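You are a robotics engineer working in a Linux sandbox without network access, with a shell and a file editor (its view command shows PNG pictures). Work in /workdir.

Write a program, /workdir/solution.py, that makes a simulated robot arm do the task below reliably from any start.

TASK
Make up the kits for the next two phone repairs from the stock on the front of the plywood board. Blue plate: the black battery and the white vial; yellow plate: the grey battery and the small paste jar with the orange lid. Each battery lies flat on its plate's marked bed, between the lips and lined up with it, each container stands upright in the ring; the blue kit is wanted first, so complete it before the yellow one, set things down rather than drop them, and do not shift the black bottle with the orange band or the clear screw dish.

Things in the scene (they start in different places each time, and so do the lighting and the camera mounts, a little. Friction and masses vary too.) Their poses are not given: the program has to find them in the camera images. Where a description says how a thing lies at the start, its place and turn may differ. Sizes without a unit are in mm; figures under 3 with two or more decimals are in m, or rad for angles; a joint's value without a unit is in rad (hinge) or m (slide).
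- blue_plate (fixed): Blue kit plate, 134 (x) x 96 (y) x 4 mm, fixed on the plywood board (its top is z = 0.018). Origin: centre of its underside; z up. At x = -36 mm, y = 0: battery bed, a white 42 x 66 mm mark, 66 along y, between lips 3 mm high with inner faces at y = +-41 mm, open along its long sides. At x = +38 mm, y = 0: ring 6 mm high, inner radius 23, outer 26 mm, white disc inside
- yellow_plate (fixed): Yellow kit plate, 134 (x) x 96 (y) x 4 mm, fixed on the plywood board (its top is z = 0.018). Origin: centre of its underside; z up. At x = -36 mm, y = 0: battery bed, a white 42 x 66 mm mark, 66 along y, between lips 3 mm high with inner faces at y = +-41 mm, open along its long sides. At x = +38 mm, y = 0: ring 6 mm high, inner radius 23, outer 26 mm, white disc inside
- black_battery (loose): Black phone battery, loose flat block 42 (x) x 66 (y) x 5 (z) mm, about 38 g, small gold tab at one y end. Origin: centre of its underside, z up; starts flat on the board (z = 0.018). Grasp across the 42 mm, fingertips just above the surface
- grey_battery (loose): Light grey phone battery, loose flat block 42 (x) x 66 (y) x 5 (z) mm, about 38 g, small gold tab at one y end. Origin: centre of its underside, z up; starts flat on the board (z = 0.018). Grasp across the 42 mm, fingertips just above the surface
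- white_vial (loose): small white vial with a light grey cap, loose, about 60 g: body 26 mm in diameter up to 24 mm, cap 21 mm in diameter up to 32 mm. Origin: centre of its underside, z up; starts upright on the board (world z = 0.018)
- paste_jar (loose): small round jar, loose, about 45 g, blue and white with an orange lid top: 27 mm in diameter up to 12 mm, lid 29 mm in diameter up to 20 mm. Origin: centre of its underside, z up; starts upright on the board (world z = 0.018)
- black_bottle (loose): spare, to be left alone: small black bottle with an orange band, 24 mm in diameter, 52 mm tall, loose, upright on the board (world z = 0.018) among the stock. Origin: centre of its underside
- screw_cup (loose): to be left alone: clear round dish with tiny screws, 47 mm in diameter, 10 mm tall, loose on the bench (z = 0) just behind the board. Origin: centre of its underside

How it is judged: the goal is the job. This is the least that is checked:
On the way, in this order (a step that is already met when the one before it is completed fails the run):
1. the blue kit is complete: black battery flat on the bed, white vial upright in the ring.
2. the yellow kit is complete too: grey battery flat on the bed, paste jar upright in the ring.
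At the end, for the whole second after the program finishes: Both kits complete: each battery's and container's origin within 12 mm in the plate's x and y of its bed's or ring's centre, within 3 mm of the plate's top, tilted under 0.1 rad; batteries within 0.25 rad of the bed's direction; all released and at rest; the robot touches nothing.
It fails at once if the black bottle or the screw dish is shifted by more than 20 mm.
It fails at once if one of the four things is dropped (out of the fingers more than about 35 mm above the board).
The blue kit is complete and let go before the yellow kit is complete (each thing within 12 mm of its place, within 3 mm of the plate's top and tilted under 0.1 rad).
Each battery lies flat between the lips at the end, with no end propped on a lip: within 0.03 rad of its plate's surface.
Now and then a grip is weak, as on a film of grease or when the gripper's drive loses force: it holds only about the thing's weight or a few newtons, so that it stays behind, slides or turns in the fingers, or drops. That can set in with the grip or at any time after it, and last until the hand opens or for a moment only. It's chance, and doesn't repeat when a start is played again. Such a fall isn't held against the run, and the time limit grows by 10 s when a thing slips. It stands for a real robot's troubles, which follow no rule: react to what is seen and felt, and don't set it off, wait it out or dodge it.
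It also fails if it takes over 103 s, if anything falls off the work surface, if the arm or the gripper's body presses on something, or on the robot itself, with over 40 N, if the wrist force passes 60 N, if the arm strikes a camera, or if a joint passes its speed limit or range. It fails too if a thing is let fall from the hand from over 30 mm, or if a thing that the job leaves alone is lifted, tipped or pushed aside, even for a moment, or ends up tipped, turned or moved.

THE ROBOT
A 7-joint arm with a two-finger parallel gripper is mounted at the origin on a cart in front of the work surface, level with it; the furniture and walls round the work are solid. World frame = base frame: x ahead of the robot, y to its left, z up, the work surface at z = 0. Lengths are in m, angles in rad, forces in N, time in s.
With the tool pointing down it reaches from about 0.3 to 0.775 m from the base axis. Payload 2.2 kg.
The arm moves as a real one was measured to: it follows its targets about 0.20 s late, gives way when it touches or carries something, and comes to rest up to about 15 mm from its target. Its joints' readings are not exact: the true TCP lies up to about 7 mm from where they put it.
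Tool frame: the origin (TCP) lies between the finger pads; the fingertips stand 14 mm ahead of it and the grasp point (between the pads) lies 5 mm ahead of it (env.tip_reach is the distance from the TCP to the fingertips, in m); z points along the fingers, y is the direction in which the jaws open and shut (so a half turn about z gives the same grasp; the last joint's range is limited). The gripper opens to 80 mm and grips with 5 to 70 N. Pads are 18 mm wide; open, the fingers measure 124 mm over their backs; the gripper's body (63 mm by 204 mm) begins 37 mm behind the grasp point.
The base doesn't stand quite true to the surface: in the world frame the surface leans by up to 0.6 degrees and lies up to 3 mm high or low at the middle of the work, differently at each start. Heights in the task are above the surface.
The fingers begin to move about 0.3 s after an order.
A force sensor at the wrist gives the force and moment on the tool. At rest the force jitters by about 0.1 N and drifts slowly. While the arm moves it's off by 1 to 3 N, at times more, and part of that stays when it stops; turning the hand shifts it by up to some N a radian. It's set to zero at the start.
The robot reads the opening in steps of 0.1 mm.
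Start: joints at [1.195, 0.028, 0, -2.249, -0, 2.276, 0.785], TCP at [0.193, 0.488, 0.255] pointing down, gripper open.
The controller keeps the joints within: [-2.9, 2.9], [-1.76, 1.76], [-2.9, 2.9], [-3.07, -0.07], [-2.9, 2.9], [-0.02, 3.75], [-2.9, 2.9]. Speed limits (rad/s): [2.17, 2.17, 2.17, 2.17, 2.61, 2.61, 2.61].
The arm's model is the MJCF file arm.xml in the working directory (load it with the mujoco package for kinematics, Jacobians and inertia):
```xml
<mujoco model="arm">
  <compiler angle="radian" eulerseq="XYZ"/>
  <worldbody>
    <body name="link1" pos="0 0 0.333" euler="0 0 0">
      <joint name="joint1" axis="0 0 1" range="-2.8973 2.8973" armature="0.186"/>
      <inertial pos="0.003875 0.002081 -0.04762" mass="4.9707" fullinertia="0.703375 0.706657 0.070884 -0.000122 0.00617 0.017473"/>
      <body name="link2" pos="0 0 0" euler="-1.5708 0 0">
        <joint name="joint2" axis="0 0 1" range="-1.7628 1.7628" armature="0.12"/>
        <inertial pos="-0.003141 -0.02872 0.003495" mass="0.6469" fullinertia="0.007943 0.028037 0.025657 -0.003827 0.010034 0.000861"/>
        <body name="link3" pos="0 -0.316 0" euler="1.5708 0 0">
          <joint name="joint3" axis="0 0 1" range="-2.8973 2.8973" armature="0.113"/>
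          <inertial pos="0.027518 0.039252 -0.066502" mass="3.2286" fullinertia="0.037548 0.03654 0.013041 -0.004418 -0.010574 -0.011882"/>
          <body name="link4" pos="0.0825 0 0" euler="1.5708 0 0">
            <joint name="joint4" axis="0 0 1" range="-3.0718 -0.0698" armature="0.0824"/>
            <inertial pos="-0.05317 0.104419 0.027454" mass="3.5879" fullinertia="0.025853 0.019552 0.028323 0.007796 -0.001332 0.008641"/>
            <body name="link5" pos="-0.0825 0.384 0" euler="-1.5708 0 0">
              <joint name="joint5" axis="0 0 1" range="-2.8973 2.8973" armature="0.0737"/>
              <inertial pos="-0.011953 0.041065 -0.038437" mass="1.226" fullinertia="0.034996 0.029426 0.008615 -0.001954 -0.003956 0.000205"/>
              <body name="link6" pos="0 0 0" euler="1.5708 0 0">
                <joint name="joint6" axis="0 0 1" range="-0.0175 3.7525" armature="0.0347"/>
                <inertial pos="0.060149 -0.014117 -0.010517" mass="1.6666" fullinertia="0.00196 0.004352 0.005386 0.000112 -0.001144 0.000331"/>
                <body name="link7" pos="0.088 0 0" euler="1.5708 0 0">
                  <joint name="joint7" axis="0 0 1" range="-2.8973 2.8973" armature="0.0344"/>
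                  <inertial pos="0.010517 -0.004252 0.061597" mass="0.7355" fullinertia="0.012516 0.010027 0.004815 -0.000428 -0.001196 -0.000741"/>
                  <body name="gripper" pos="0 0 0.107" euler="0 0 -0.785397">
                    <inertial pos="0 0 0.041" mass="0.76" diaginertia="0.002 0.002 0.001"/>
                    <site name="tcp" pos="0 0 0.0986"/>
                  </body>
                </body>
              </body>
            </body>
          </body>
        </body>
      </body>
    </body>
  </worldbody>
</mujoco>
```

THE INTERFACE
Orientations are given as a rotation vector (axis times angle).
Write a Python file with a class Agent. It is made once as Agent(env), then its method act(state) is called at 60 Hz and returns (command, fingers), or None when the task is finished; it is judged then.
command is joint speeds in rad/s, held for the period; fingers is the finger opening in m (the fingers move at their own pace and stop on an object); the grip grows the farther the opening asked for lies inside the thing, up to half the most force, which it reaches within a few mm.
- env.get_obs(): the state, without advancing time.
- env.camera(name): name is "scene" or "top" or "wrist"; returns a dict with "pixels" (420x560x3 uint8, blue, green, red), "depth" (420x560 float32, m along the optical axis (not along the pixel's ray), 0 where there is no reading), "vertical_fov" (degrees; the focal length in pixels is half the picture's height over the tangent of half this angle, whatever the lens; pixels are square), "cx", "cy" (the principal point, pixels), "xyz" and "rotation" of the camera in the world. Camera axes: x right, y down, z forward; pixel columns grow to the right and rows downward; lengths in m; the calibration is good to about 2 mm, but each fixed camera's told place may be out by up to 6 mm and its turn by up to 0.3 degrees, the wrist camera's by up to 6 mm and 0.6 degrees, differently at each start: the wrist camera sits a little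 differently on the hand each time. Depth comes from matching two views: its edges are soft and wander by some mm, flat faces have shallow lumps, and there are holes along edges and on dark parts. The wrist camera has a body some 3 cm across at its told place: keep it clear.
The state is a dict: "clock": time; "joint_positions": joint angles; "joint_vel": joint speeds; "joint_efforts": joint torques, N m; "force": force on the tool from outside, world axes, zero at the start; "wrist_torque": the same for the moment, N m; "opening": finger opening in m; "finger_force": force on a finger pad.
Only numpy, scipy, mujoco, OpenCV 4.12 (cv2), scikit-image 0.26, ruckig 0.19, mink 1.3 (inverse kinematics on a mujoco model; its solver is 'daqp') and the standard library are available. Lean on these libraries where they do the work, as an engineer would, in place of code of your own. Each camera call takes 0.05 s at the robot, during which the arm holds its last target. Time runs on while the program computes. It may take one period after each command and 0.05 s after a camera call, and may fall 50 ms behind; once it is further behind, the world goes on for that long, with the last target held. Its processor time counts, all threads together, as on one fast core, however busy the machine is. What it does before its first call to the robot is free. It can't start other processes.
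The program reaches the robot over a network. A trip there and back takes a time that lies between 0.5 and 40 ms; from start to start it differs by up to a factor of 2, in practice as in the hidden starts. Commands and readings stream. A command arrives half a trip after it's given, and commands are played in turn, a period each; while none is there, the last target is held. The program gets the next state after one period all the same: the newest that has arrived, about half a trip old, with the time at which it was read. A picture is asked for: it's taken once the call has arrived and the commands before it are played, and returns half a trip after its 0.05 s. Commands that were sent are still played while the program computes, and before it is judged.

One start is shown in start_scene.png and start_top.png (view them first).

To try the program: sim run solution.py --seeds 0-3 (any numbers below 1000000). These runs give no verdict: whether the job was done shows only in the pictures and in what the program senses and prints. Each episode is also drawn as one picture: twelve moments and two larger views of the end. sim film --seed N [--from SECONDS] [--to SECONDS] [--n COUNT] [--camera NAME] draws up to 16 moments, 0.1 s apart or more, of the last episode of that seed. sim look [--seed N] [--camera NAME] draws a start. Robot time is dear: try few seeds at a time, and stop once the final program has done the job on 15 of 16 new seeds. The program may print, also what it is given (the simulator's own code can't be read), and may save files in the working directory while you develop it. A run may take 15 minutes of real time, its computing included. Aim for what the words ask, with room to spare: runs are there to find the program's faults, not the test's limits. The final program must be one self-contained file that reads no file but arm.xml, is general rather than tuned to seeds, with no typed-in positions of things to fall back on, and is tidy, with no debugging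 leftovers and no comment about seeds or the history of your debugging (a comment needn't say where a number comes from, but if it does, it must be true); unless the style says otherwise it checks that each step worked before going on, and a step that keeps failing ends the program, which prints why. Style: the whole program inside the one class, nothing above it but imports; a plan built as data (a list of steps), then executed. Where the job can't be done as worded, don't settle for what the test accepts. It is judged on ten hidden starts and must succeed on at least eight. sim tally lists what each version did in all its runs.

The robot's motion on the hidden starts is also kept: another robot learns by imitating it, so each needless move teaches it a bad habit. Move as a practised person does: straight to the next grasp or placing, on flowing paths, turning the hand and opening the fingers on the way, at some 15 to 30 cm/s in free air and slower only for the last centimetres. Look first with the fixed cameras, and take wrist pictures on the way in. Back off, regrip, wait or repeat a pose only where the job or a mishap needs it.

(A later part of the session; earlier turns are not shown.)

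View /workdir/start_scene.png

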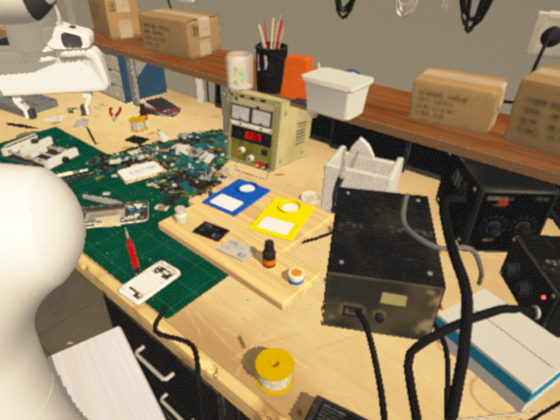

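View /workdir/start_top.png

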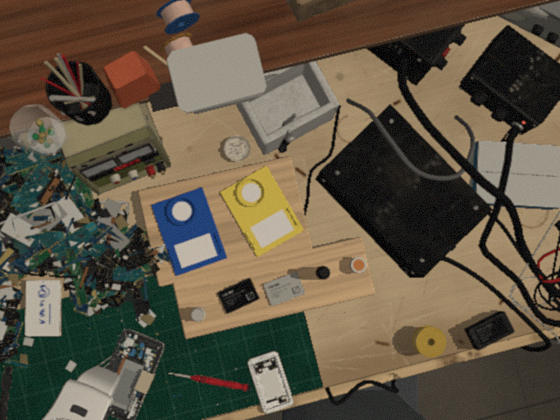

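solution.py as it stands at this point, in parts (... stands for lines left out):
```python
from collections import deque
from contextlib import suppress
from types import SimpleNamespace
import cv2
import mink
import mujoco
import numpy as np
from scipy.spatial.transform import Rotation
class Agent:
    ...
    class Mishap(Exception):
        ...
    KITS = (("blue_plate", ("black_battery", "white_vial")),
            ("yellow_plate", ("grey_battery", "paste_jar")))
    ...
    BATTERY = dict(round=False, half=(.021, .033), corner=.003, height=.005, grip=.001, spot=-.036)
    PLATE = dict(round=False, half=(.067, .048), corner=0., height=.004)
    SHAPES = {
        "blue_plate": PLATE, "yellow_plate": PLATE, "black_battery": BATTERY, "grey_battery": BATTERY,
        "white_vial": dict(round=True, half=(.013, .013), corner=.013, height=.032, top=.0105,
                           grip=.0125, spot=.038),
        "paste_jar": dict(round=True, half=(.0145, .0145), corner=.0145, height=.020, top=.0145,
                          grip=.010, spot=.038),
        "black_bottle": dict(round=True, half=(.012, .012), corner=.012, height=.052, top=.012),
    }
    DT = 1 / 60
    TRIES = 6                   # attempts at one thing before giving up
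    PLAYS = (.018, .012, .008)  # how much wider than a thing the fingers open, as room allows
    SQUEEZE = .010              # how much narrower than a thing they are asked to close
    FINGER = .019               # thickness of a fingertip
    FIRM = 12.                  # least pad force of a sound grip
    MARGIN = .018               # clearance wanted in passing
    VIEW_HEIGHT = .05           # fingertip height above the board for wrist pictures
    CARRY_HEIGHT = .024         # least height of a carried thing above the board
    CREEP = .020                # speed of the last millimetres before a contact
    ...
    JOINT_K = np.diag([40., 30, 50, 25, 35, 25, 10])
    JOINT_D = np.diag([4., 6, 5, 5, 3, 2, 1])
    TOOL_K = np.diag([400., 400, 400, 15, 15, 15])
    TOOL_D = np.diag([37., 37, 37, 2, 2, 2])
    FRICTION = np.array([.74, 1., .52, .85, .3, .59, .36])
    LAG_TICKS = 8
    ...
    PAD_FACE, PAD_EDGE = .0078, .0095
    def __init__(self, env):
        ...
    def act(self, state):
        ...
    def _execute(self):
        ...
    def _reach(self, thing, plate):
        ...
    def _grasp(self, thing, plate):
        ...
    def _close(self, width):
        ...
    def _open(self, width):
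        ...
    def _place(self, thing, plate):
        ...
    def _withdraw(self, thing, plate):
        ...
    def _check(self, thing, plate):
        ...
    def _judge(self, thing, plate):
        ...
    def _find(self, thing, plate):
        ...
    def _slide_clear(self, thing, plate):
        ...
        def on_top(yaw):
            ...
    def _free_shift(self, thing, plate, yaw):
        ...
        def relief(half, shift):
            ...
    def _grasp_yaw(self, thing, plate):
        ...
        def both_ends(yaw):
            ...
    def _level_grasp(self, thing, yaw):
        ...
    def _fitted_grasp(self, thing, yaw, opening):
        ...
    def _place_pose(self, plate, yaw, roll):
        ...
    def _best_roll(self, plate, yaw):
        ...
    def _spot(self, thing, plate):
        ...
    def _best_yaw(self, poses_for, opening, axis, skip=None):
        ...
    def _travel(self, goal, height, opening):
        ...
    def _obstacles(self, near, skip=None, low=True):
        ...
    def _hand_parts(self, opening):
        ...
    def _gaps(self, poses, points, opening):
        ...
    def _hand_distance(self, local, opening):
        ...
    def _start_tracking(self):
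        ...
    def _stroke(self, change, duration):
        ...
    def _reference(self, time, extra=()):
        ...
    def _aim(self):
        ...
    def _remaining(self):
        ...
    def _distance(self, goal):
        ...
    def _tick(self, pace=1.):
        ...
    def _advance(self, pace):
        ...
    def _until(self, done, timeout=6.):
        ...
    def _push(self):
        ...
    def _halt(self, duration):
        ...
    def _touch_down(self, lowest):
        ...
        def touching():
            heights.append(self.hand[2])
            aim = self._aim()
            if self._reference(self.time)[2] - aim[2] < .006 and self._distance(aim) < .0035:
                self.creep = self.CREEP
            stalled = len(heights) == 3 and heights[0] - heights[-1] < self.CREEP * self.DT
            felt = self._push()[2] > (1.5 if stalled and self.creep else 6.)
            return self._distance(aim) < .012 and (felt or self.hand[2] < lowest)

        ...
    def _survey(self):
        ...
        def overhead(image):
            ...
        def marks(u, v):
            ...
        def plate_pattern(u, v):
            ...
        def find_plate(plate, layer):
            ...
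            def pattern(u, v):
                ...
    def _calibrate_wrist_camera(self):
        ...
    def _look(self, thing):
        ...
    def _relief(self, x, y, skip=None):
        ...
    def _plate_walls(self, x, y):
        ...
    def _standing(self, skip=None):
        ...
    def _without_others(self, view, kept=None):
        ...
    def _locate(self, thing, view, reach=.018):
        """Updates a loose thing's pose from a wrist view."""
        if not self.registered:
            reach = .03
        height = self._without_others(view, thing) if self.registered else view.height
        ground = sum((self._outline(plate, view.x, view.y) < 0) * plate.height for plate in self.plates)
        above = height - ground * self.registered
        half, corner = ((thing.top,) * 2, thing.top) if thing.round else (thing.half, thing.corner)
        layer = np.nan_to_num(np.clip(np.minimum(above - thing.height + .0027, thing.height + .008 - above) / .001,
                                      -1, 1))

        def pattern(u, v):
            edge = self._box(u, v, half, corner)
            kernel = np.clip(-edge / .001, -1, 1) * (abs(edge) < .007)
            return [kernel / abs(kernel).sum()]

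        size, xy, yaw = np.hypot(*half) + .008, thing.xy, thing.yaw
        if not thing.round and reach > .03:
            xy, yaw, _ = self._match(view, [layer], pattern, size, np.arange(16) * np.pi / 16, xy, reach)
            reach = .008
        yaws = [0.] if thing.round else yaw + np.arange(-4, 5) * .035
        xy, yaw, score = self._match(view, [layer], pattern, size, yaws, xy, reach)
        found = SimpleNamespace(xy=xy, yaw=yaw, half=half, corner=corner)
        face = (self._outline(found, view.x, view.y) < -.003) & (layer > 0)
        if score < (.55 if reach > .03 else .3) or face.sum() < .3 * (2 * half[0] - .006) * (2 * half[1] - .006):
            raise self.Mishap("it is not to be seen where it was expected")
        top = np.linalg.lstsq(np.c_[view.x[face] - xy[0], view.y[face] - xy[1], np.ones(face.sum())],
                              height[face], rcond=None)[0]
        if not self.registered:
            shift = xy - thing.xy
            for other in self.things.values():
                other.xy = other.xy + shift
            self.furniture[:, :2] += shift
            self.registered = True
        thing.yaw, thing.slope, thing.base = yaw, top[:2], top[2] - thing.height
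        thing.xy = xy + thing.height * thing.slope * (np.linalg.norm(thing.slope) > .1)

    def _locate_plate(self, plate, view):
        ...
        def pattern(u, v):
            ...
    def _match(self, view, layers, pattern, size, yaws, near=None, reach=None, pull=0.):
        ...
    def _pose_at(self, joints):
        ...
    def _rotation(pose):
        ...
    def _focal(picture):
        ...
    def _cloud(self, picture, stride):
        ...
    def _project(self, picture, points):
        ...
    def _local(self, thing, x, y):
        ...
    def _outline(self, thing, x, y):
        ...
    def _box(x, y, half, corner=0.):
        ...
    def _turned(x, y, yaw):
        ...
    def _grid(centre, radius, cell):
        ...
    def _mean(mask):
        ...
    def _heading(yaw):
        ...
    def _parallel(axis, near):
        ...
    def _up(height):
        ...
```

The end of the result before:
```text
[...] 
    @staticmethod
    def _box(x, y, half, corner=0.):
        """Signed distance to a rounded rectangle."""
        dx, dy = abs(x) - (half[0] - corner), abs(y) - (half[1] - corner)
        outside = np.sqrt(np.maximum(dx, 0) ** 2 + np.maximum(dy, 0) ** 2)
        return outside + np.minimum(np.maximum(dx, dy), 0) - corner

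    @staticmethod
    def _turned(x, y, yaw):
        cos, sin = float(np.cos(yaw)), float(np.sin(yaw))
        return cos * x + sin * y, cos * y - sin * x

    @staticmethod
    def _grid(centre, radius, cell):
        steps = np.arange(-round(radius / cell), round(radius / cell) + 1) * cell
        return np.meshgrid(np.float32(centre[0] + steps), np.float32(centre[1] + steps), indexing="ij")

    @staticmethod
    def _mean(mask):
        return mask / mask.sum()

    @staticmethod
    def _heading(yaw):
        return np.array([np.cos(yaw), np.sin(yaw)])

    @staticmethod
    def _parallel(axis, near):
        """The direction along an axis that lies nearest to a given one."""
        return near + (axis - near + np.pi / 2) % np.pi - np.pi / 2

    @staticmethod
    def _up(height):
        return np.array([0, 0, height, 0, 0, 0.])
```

```bash
cd /workdir; python - <<'E'
s=open('solution.py').read()
def rep(a,b):
    global s
    assert s.count(a)==1,(a,s.count(a))
    s=s.replace(a,b)
rep("        if score < (.55 if reach > .03 else .3) or face.sum() < .3 * (2 * half[0] - .006) * (2 * half[1] - .006):","        if score < (.5 if wide else .3) or face.sum() < 30:")
rep("""        if not thing.round and reach > .03:
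""","""        wide = reach > .03
        if wide and not thing.round:
""")
rep("(1.5 if stalled","(2. if stalled")
rep("""        reach = .008
""","""        reach = .008
""")
open('solution.py','w').write(s)
E
sim run solution.py --seeds 200-207
```

```text
seed 200: ran (25.6 s, 0.12 s of it while the program computed)
  peaks (forces smoothed over 0.04 s; joint_speed as a share of its limit): {'wrist_N': 4.8, 'joint_speed': 0.61}
  printed:
    3.8 s, black_battery: it slipped out of the fingers
    9.5 s, black_battery is in: +0.5, -0.0 mm off its place, turned +0.00 rad, tilted 0.001 rad
    14.1 s, white_vial is in: +0.3, +1.9 mm off its place, turned +0.00 rad, tilted 0.012 rad
    18.7 s, grey_battery is in: -0.1, +0.8 mm off its place, turned +0.01 rad, tilted 0.004 rad
    24.1 s, paste_jar is in: -0.7, -0.5 mm off its place, turned +0.00 rad, tilted 0.017 rad
    Both kits are complete.
seed 201: ran (22.92 s, 0.54 s of it while the program computed)
  peaks (forces smoothed over 0.04 s; joint_speed as a share of its limit): {'wrist_N': 11.18, 'joint_speed': 0.57}
  printed:
    6.6 s, black_battery is in: +0.3, -1.2 mm off its place, turned -0.01 rad, tilted 0.004 rad
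    12.2 s, white_vial is in: +0.4, -0.7 mm off its place, turned +0.00 rad, tilted 0.032 rad
    17.1 s, grey_battery is in: +0.9, +1.3 mm off its place, turned -0.01 rad, tilted 0.003 rad
    21.4 s, paste_jar is in: +0.4, +1.4 mm off its place, turned +0.00 rad, tilted 0.028 rad
    Both kits are complete.
seed 202: ran (21.39 s, 0.12 s of it while the program computed)
  peaks (forces smoothed over 0.04 s; joint_speed as a share of its limit): {'wrist_N': 4.32, 'joint_speed': 0.58}
  printed:
    5.7 s, black_battery is in: +0.6, +0.1 mm off its place, turned -0.03 rad, tilted 0.002 rad
    10.2 s, white_vial is in: -0.6, -0.8 mm off its place, turned +0.00 rad, tilted 0.026 rad
    14.8 s, grey_battery is in: +0.2, +1.1 mm off its place, turned +0.03 rad, tilted 0.003 rad
    19.8 s, paste_jar is in: -0.8, -1.1 mm off its place, turned +0.00 rad, tilted 0.018 rad
    Both kits are complete.
seed 203: ran (20.86 s, 0.21 s of it while the program computed)
  peaks (forces smoothed over 0.04 s; joint_speed as a share of its limit): {'wrist_N': 5.56, 'joint_speed': 0.53}
  printed:
    5.8 s, black_battery is in: +1.0, -0.7 mm off its place, turned -0.01 rad, tilted 0.001 rad
    10.5 s, white_vial is in: -0.1, -1.5 mm off its place, turned +0.00 rad, tilted 0.007 rad
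    15.1 s, grey_battery is in: +0.9, +0.3 mm off its place, turned +0.00 rad, tilted 0.003 rad
    19.3 s, paste_jar is in: +0.6, -0.1 mm off its place, turned +0.00 rad, tilted 0.023 rad
    Both kits are complete.
seed 204: ran (22.02 s, 0.27 s of it while the program computed)
  peaks (forces smoothed over 0.04 s; joint_speed as a share of its limit): {'wrist_N': 4.28, 'joint_speed': 0.61}
  printed:
    5.8 s, black_battery is in: +0.3, +0.7 mm off its place, turned +0.01 rad, tilted 0.000 rad
    10.4 s, white_vial is in: +0.3, +2.5 mm off its place, turned +0.00 rad, tilted 0.022 rad
    14.9 s, grey_battery is in: +0.4, +0.6 mm off its place, turned +0.00 rad, tilted 0.004 rad
    20.5 s, paste_jar is in: -1.3, -0.1 mm off its place, turned +0.00 rad, tilted 0.019 rad
    Both kits are complete.
seed 205: ran (20.66 s, 0.3 s of it while the program computed)
  peaks (forces smoothed over 0.04 s; joint_speed as a share of its limit): {'wrist_N': 4.54, 'joint_speed': 0.69}
  printed:
    5.5 s, black_battery is in: +1.6, +0.8 mm off its place, turned -0.01 rad, tilted 0.001 rad
    9.7 s, white_vial is in: -0.5, +0.3 mm off its place, turned +0.00 rad, tilted 0.012 rad
    14.4 s, grey_battery is in: +0.4, -0.3 mm off its place, turned -0.01 rad, tilted 0.001 rad
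    19.1 s, paste_jar is in: -1.0, -0.7 mm off its place, turned +0.00 rad, tilted 0.016 rad
    Both kits are complete.
seed 206: ran (21.65 s, 0.34 s of it while the program computed)
  peaks (forces smoothed over 0.04 s; joint_speed as a share of its limit): {'wrist_N': 4.99, 'joint_speed': 0.62}
  printed:
    5.9 s, black_battery is in: +0.4, -0.6 mm off its place, turned +0.02 rad, tilted 0.002 rad
    10.6 s, white_vial is in: +0.6, +3.3 mm off its place, turned +0.00 rad, tilted 0.010 rad
    15.1 s, grey_battery is in: -0.0, +1.3 mm off its place, turned -0.00 rad, tilted 0.001 rad
    20.1 s, paste_jar is in: -0.8, -0.8 mm off its place, turned +0.00 rad, tilted 0.025 rad
    Both kits are complete.
seed 207: ran (21.7 s, 0.28 s of it while the program computed)
  peaks (forces smoothed over 0.04 s; joint_speed as a share of its limit): {'wrist_N': 3.73, 'joint_speed': 0.61}
  printed:
    5.7 s, black_battery is in: +0.6, -1.0 mm off its place, turned -0.01 rad, tilted 0.000 rad
    10.2 s, white_vial is in: -1.2, -1.8 mm off its place, turned +0.00 rad, tilted 0.005 rad
    15.0 s, grey_battery is in: -0.6, +0.6 mm off its place, turned +0.00 rad, tilted 0.001 rad
    20.1 s, paste_jar is in: -0.1, -2.1 mm off its place, turned +0.00 rad, tilted 0.013 rad
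    Both kits are complete.
seed 200 drawn, picture: /workdir/pics/film_78_200.png
seed 201 drawn, picture: /workdir/pics/film_78_201.png
seed 202 drawn, picture: /workdir/pics/film_78_202.png
seed 203 drawn, picture: /workdir/pics/film_78_203.png
seed 204 drawn, picture: /workdir/pics/film_78_204.png
seed 205 drawn, picture: /workdir/pics/film_78_205.png
seed 206 drawn, picture: /workdir/pics/film_78_206.png
seed 207 drawn, picture: /workdir/pics/film_78_207.png
8 run
```

```bash
cd /workdir; sim run solution.py --seeds 208-215; sim tally | tail -4
```

View /workdir/pics/film_78_201.png

```text
seed 208: ran (21.83 s, 0.3 s of it while the program computed)
  peaks (forces smoothed over 0.04 s; joint_speed as a share of its limit): {'wrist_N': 3.74, 'joint_speed': 0.67}
  printed:
    5.6 s, black_battery is in: +1.8, -1.6 mm off its place, turned -0.01 rad, tilted 0.001 rad
    10.4 s, white_vial is in: +0.2, +1.5 mm off its place, turned +0.00 rad, tilted 0.023 rad
    15.0 s, grey_battery is in: +0.1, -0.6 mm off its place, turned -0.00 rad, tilted 0.002 rad
    20.3 s, paste_jar is in: +0.3, -0.1 mm off its place, turned +0.00 rad, tilted 0.021 rad
    Both kits are complete.
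seed 209: ran (22.01 s, 0.32 s of it while the program computed)
  peaks (forces smoothed over 0.04 s; joint_speed as a share of its limit): {'wrist_N': 4.85, 'joint_speed': 0.56}
  printed:
    6.2 s, black_battery is in: -0.2, -0.4 mm off its place, turned -0.01 rad, tilted 0.001 rad
    11.3 s, white_vial is in: -0.2, -1.5 mm off its place, turned +0.00 rad, tilted 0.011 rad
    15.6 s, grey_battery is in: +1.5, +1.9 mm off its place, turned -0.03 rad, tilted 0.001 rad
    20.4 s, paste_jar is in: +1.1, +1.7 mm off its place, turned +0.00 rad, tilted 0.010 rad
    Both kits are complete.
seed 210: ran (22.33 s, 0.55 s of it while the program computed)
  peaks (forces smoothed over 0.04 s; joint_speed as a share of its limit): {'wrist_N': 10.77, 'joint_speed': 0.62}
  printed:
    6.5 s, black_battery is in: -0.4, -1.2 mm off its place, turned -0.01 rad, tilted 0.001 rad
    11.4 s, white_vial is in: -1.0, +0.0 mm off its place, turned +0.00 rad, tilted 0.017 rad
    16.1 s, grey_battery is in: +1.6, +2.7 mm off its place, turned -0.02 rad, tilted 0.001 rad
    20.8 s, paste_jar is in: -0.2, -0.6 mm off its place, turned +0.00 rad, tilted 0.012 rad
    Both kits are complete.
seed 211: ran (26.38 s, 0.34 s of it while the program computed)
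  peaks (forces smoothed over 0.04 s; joint_speed as a share of its limit): {'wrist_N': 12.82, 'joint_speed': 0.54}
  printed:
    6.0 s, black_battery is in: +0.9, -0.8 mm off its place, turned -0.00 rad, tilted 0.001 rad
    10.8 s, white_vial is in: +0.2, +0.7 mm off its place, turned +0.00 rad, tilted 0.004 rad
    13.3 s, grey_battery: it slipped out of the fingers
    19.3 s, grey_battery is in: -0.3, +0.1 mm off its place, turned -0.01 rad, tilted 0.001 rad
    24.8 s, paste_jar is in: -1.0, -0.4 mm off its place, turned +0.00 rad, tilted 0.031 rad
    Both kits are complete.
seed 212: ran (21.15 s, 0.53 s of it while the program computed)
  peaks (forces smoothed over 0.04 s; joint_speed as a share of its limit): {'wrist_N': 7.42, 'joint_speed': 0.61}
  printed:
    5.8 s, black_battery is in: -0.5, +0.2 mm off its place, turned -0.02 rad, tilted 0.003 rad
    10.0 s, white_vial is in: -1.2, +0.5 mm off its place, turned +0.00 rad, tilted 0.015 rad
    14.6 s, grey_battery is in: +0.7, +1.7 mm off its place, turned -0.00 rad, tilted 0.001 rad
    19.6 s, paste_jar is in: +0.3, -1.9 mm off its place, turned +0.00 rad, tilted 0.025 rad
    Both kits are complete.
seed 213: ran (22.47 s, 0.29 s of it while the program computed)
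  peaks (forces smoothed over 0.04 s; joint_speed as a share of its limit): {'wrist_N': 4.76, 'joint_speed': 0.61}
  printed:
    6.2 s, black_battery is in: -0.1, -1.0 mm off its place, turned -0.00 rad, tilted 0.002 rad
    11.3 s, white_vial is in: -0.2, -1.0 mm off its place, turned +0.00 rad, tilted 0.016 rad
    16.3 s, grey_battery is in: +0.6, +1.4 mm off its place, turned -0.00 rad, tilted 0.001 rad
    20.9 s, paste_jar is in: +0.7, +1.4 mm off its place, turned +0.00 rad, tilted 0.025 rad
    Both kits are complete.
seed 214: ran (22.42 s, 0.41 s of it while the program computed)
  peaks (forces smoothed over 0.04 s; joint_speed as a share of its limit): {'wrist_N': 11.47, 'joint_speed': 0.56}
  printed:
    5.8 s, black_battery is in: +1.7, +0.8 mm off its place, turned -0.01 rad, tilted 0.003 rad
    10.2 s, white_vial is in: +0.0, +1.1 mm off its place, turned +0.00 rad, tilted 0.021 rad
    14.9 s, grey_battery is in: -0.0, +0.0 mm off its place, turned -0.00 rad, tilted 0.001 rad
    20.9 s, paste_jar is in: -0.3, +0.2 mm off its place, turned +0.00 rad, tilted 0.020 rad
    Both kits are complete.
seed 215: ran (20.65 s, 0.37 s of it while the program computed)
  peaks (forces smoothed over 0.04 s; joint_speed as a share of its limit): {'wrist_N': 7.96, 'joint_speed': 0.63}
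  printed:
    5.9 s, black_battery is in: +0.1, +0.5 mm off its place, turned +0.00 rad, tilted 0.002 rad
    10.4 s, white_vial is in: -1.2, +0.7 mm off its place, turned +0.00 rad, tilted 0.014 rad
    14.7 s, grey_battery is in: -0.5, +1.6 mm off its place, turned +0.01 rad, tilted 0.001 rad
    19.1 s, paste_jar is in: -0.4, +0.8 mm off its place, turned +0.00 rad, tilted 0.024 rad
    Both kits are complete.
seed 208 drawn, picture: /workdir/pics/film_86_208.png
seed 209 drawn, picture: /workdir/pics/film_86_209.png
seed 210 drawn, picture: /workdir/pics/film_86_210.png
seed 211 drawn, picture: /workdir/pics/film_86_211.png
seed 212 drawn, picture: /workdir/pics/film_86_212.png
seed 213 drawn, picture: /workdir/pics/film_86_213.png
seed 214 drawn, picture: /workdir/pics/film_86_214.png
seed 215 drawn, picture: /workdir/pics/film_86_215.png
8 run
version 10, dev.py: 3 runs, on seeds 13-15; peak wrist force 11 N, highest fall 12 mm, largest shift of a thing to be left alone 0 mm
version 11, dev.py: 4 runs, on seeds 13-16; peak wrist force 7 N, highest fall 13 mm, largest shift of a thing to be left alone 0 mm
version 12, dev.py: 3 runs, on seeds 15-17; peak wrist force 11 N, highest fall 36 mm, largest shift of a thing to be left alone 0 mm
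version 13, solution.py as it stands: 16 runs, on seeds 200-215; peak wrist force 13 N, highest fall 1 mm, largest shift of a thing to be left alone 0 mm
```

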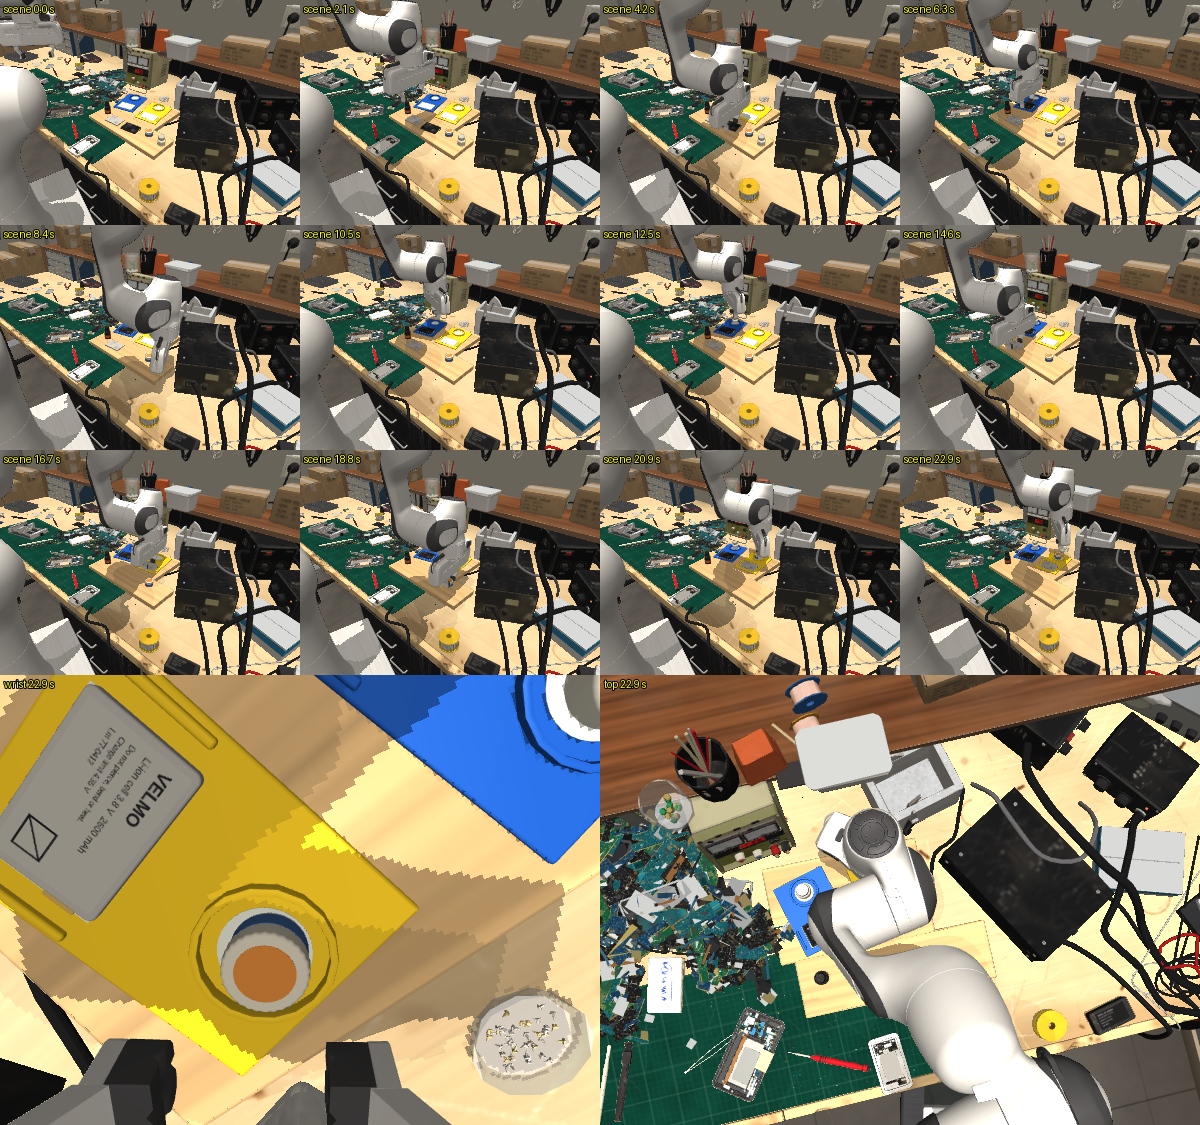

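```bash
cd /workdir; python - <<'E'
import cv2,glob,numpy as np
ims=[]
for s in range(200,216):
    im=cv2.imread(glob.glob(f'pics/film_*_{s}.png')[0])
    w=cv2.resize(im[675:,:600],(300,225)); sc=cv2.resize(im[450+65:450+155,900+85:900+205],(300,225),interpolation=cv2.INTER_CUBIC)
    ims.append(np.hstack([w,sc]))
cv2.imwrite('a.png',np.vstack([np.hstack(ims[i:i+4]) for i in range(0,16,4)]))
E
mkdir -p dev; mv probe*.py lib.py plant.py tune*.py fit2.py geo.py dry.py dev.py devtail.py inject.py *.sh plot.py pv.py show.py t_survey.py data old logs b.png dev/; rm -rf __pycache__; ls; wc -l solution.py
```

View /workdir/a.png

```text
a.png
arm.xml
dev
pics
solution.py
start_scene.png
start_top.png
893 solution.py
```

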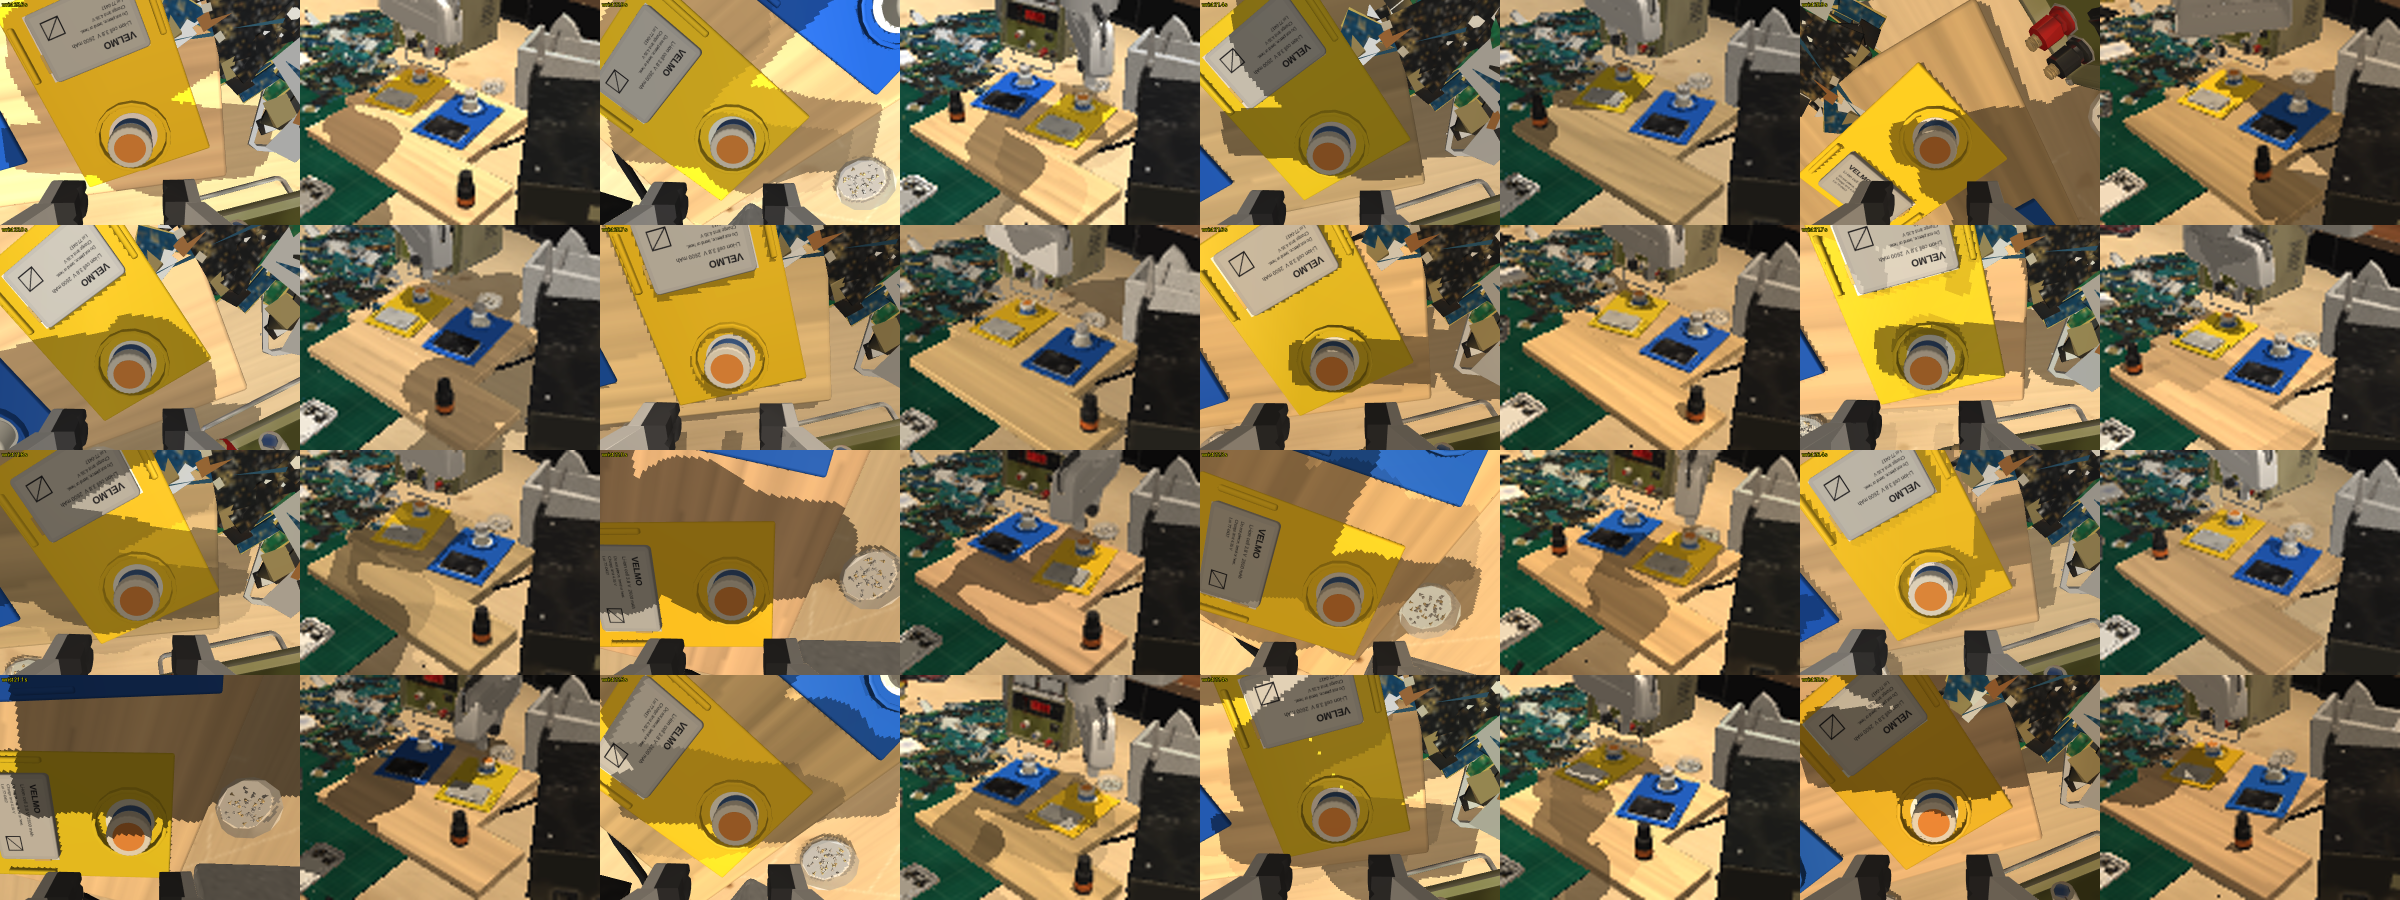

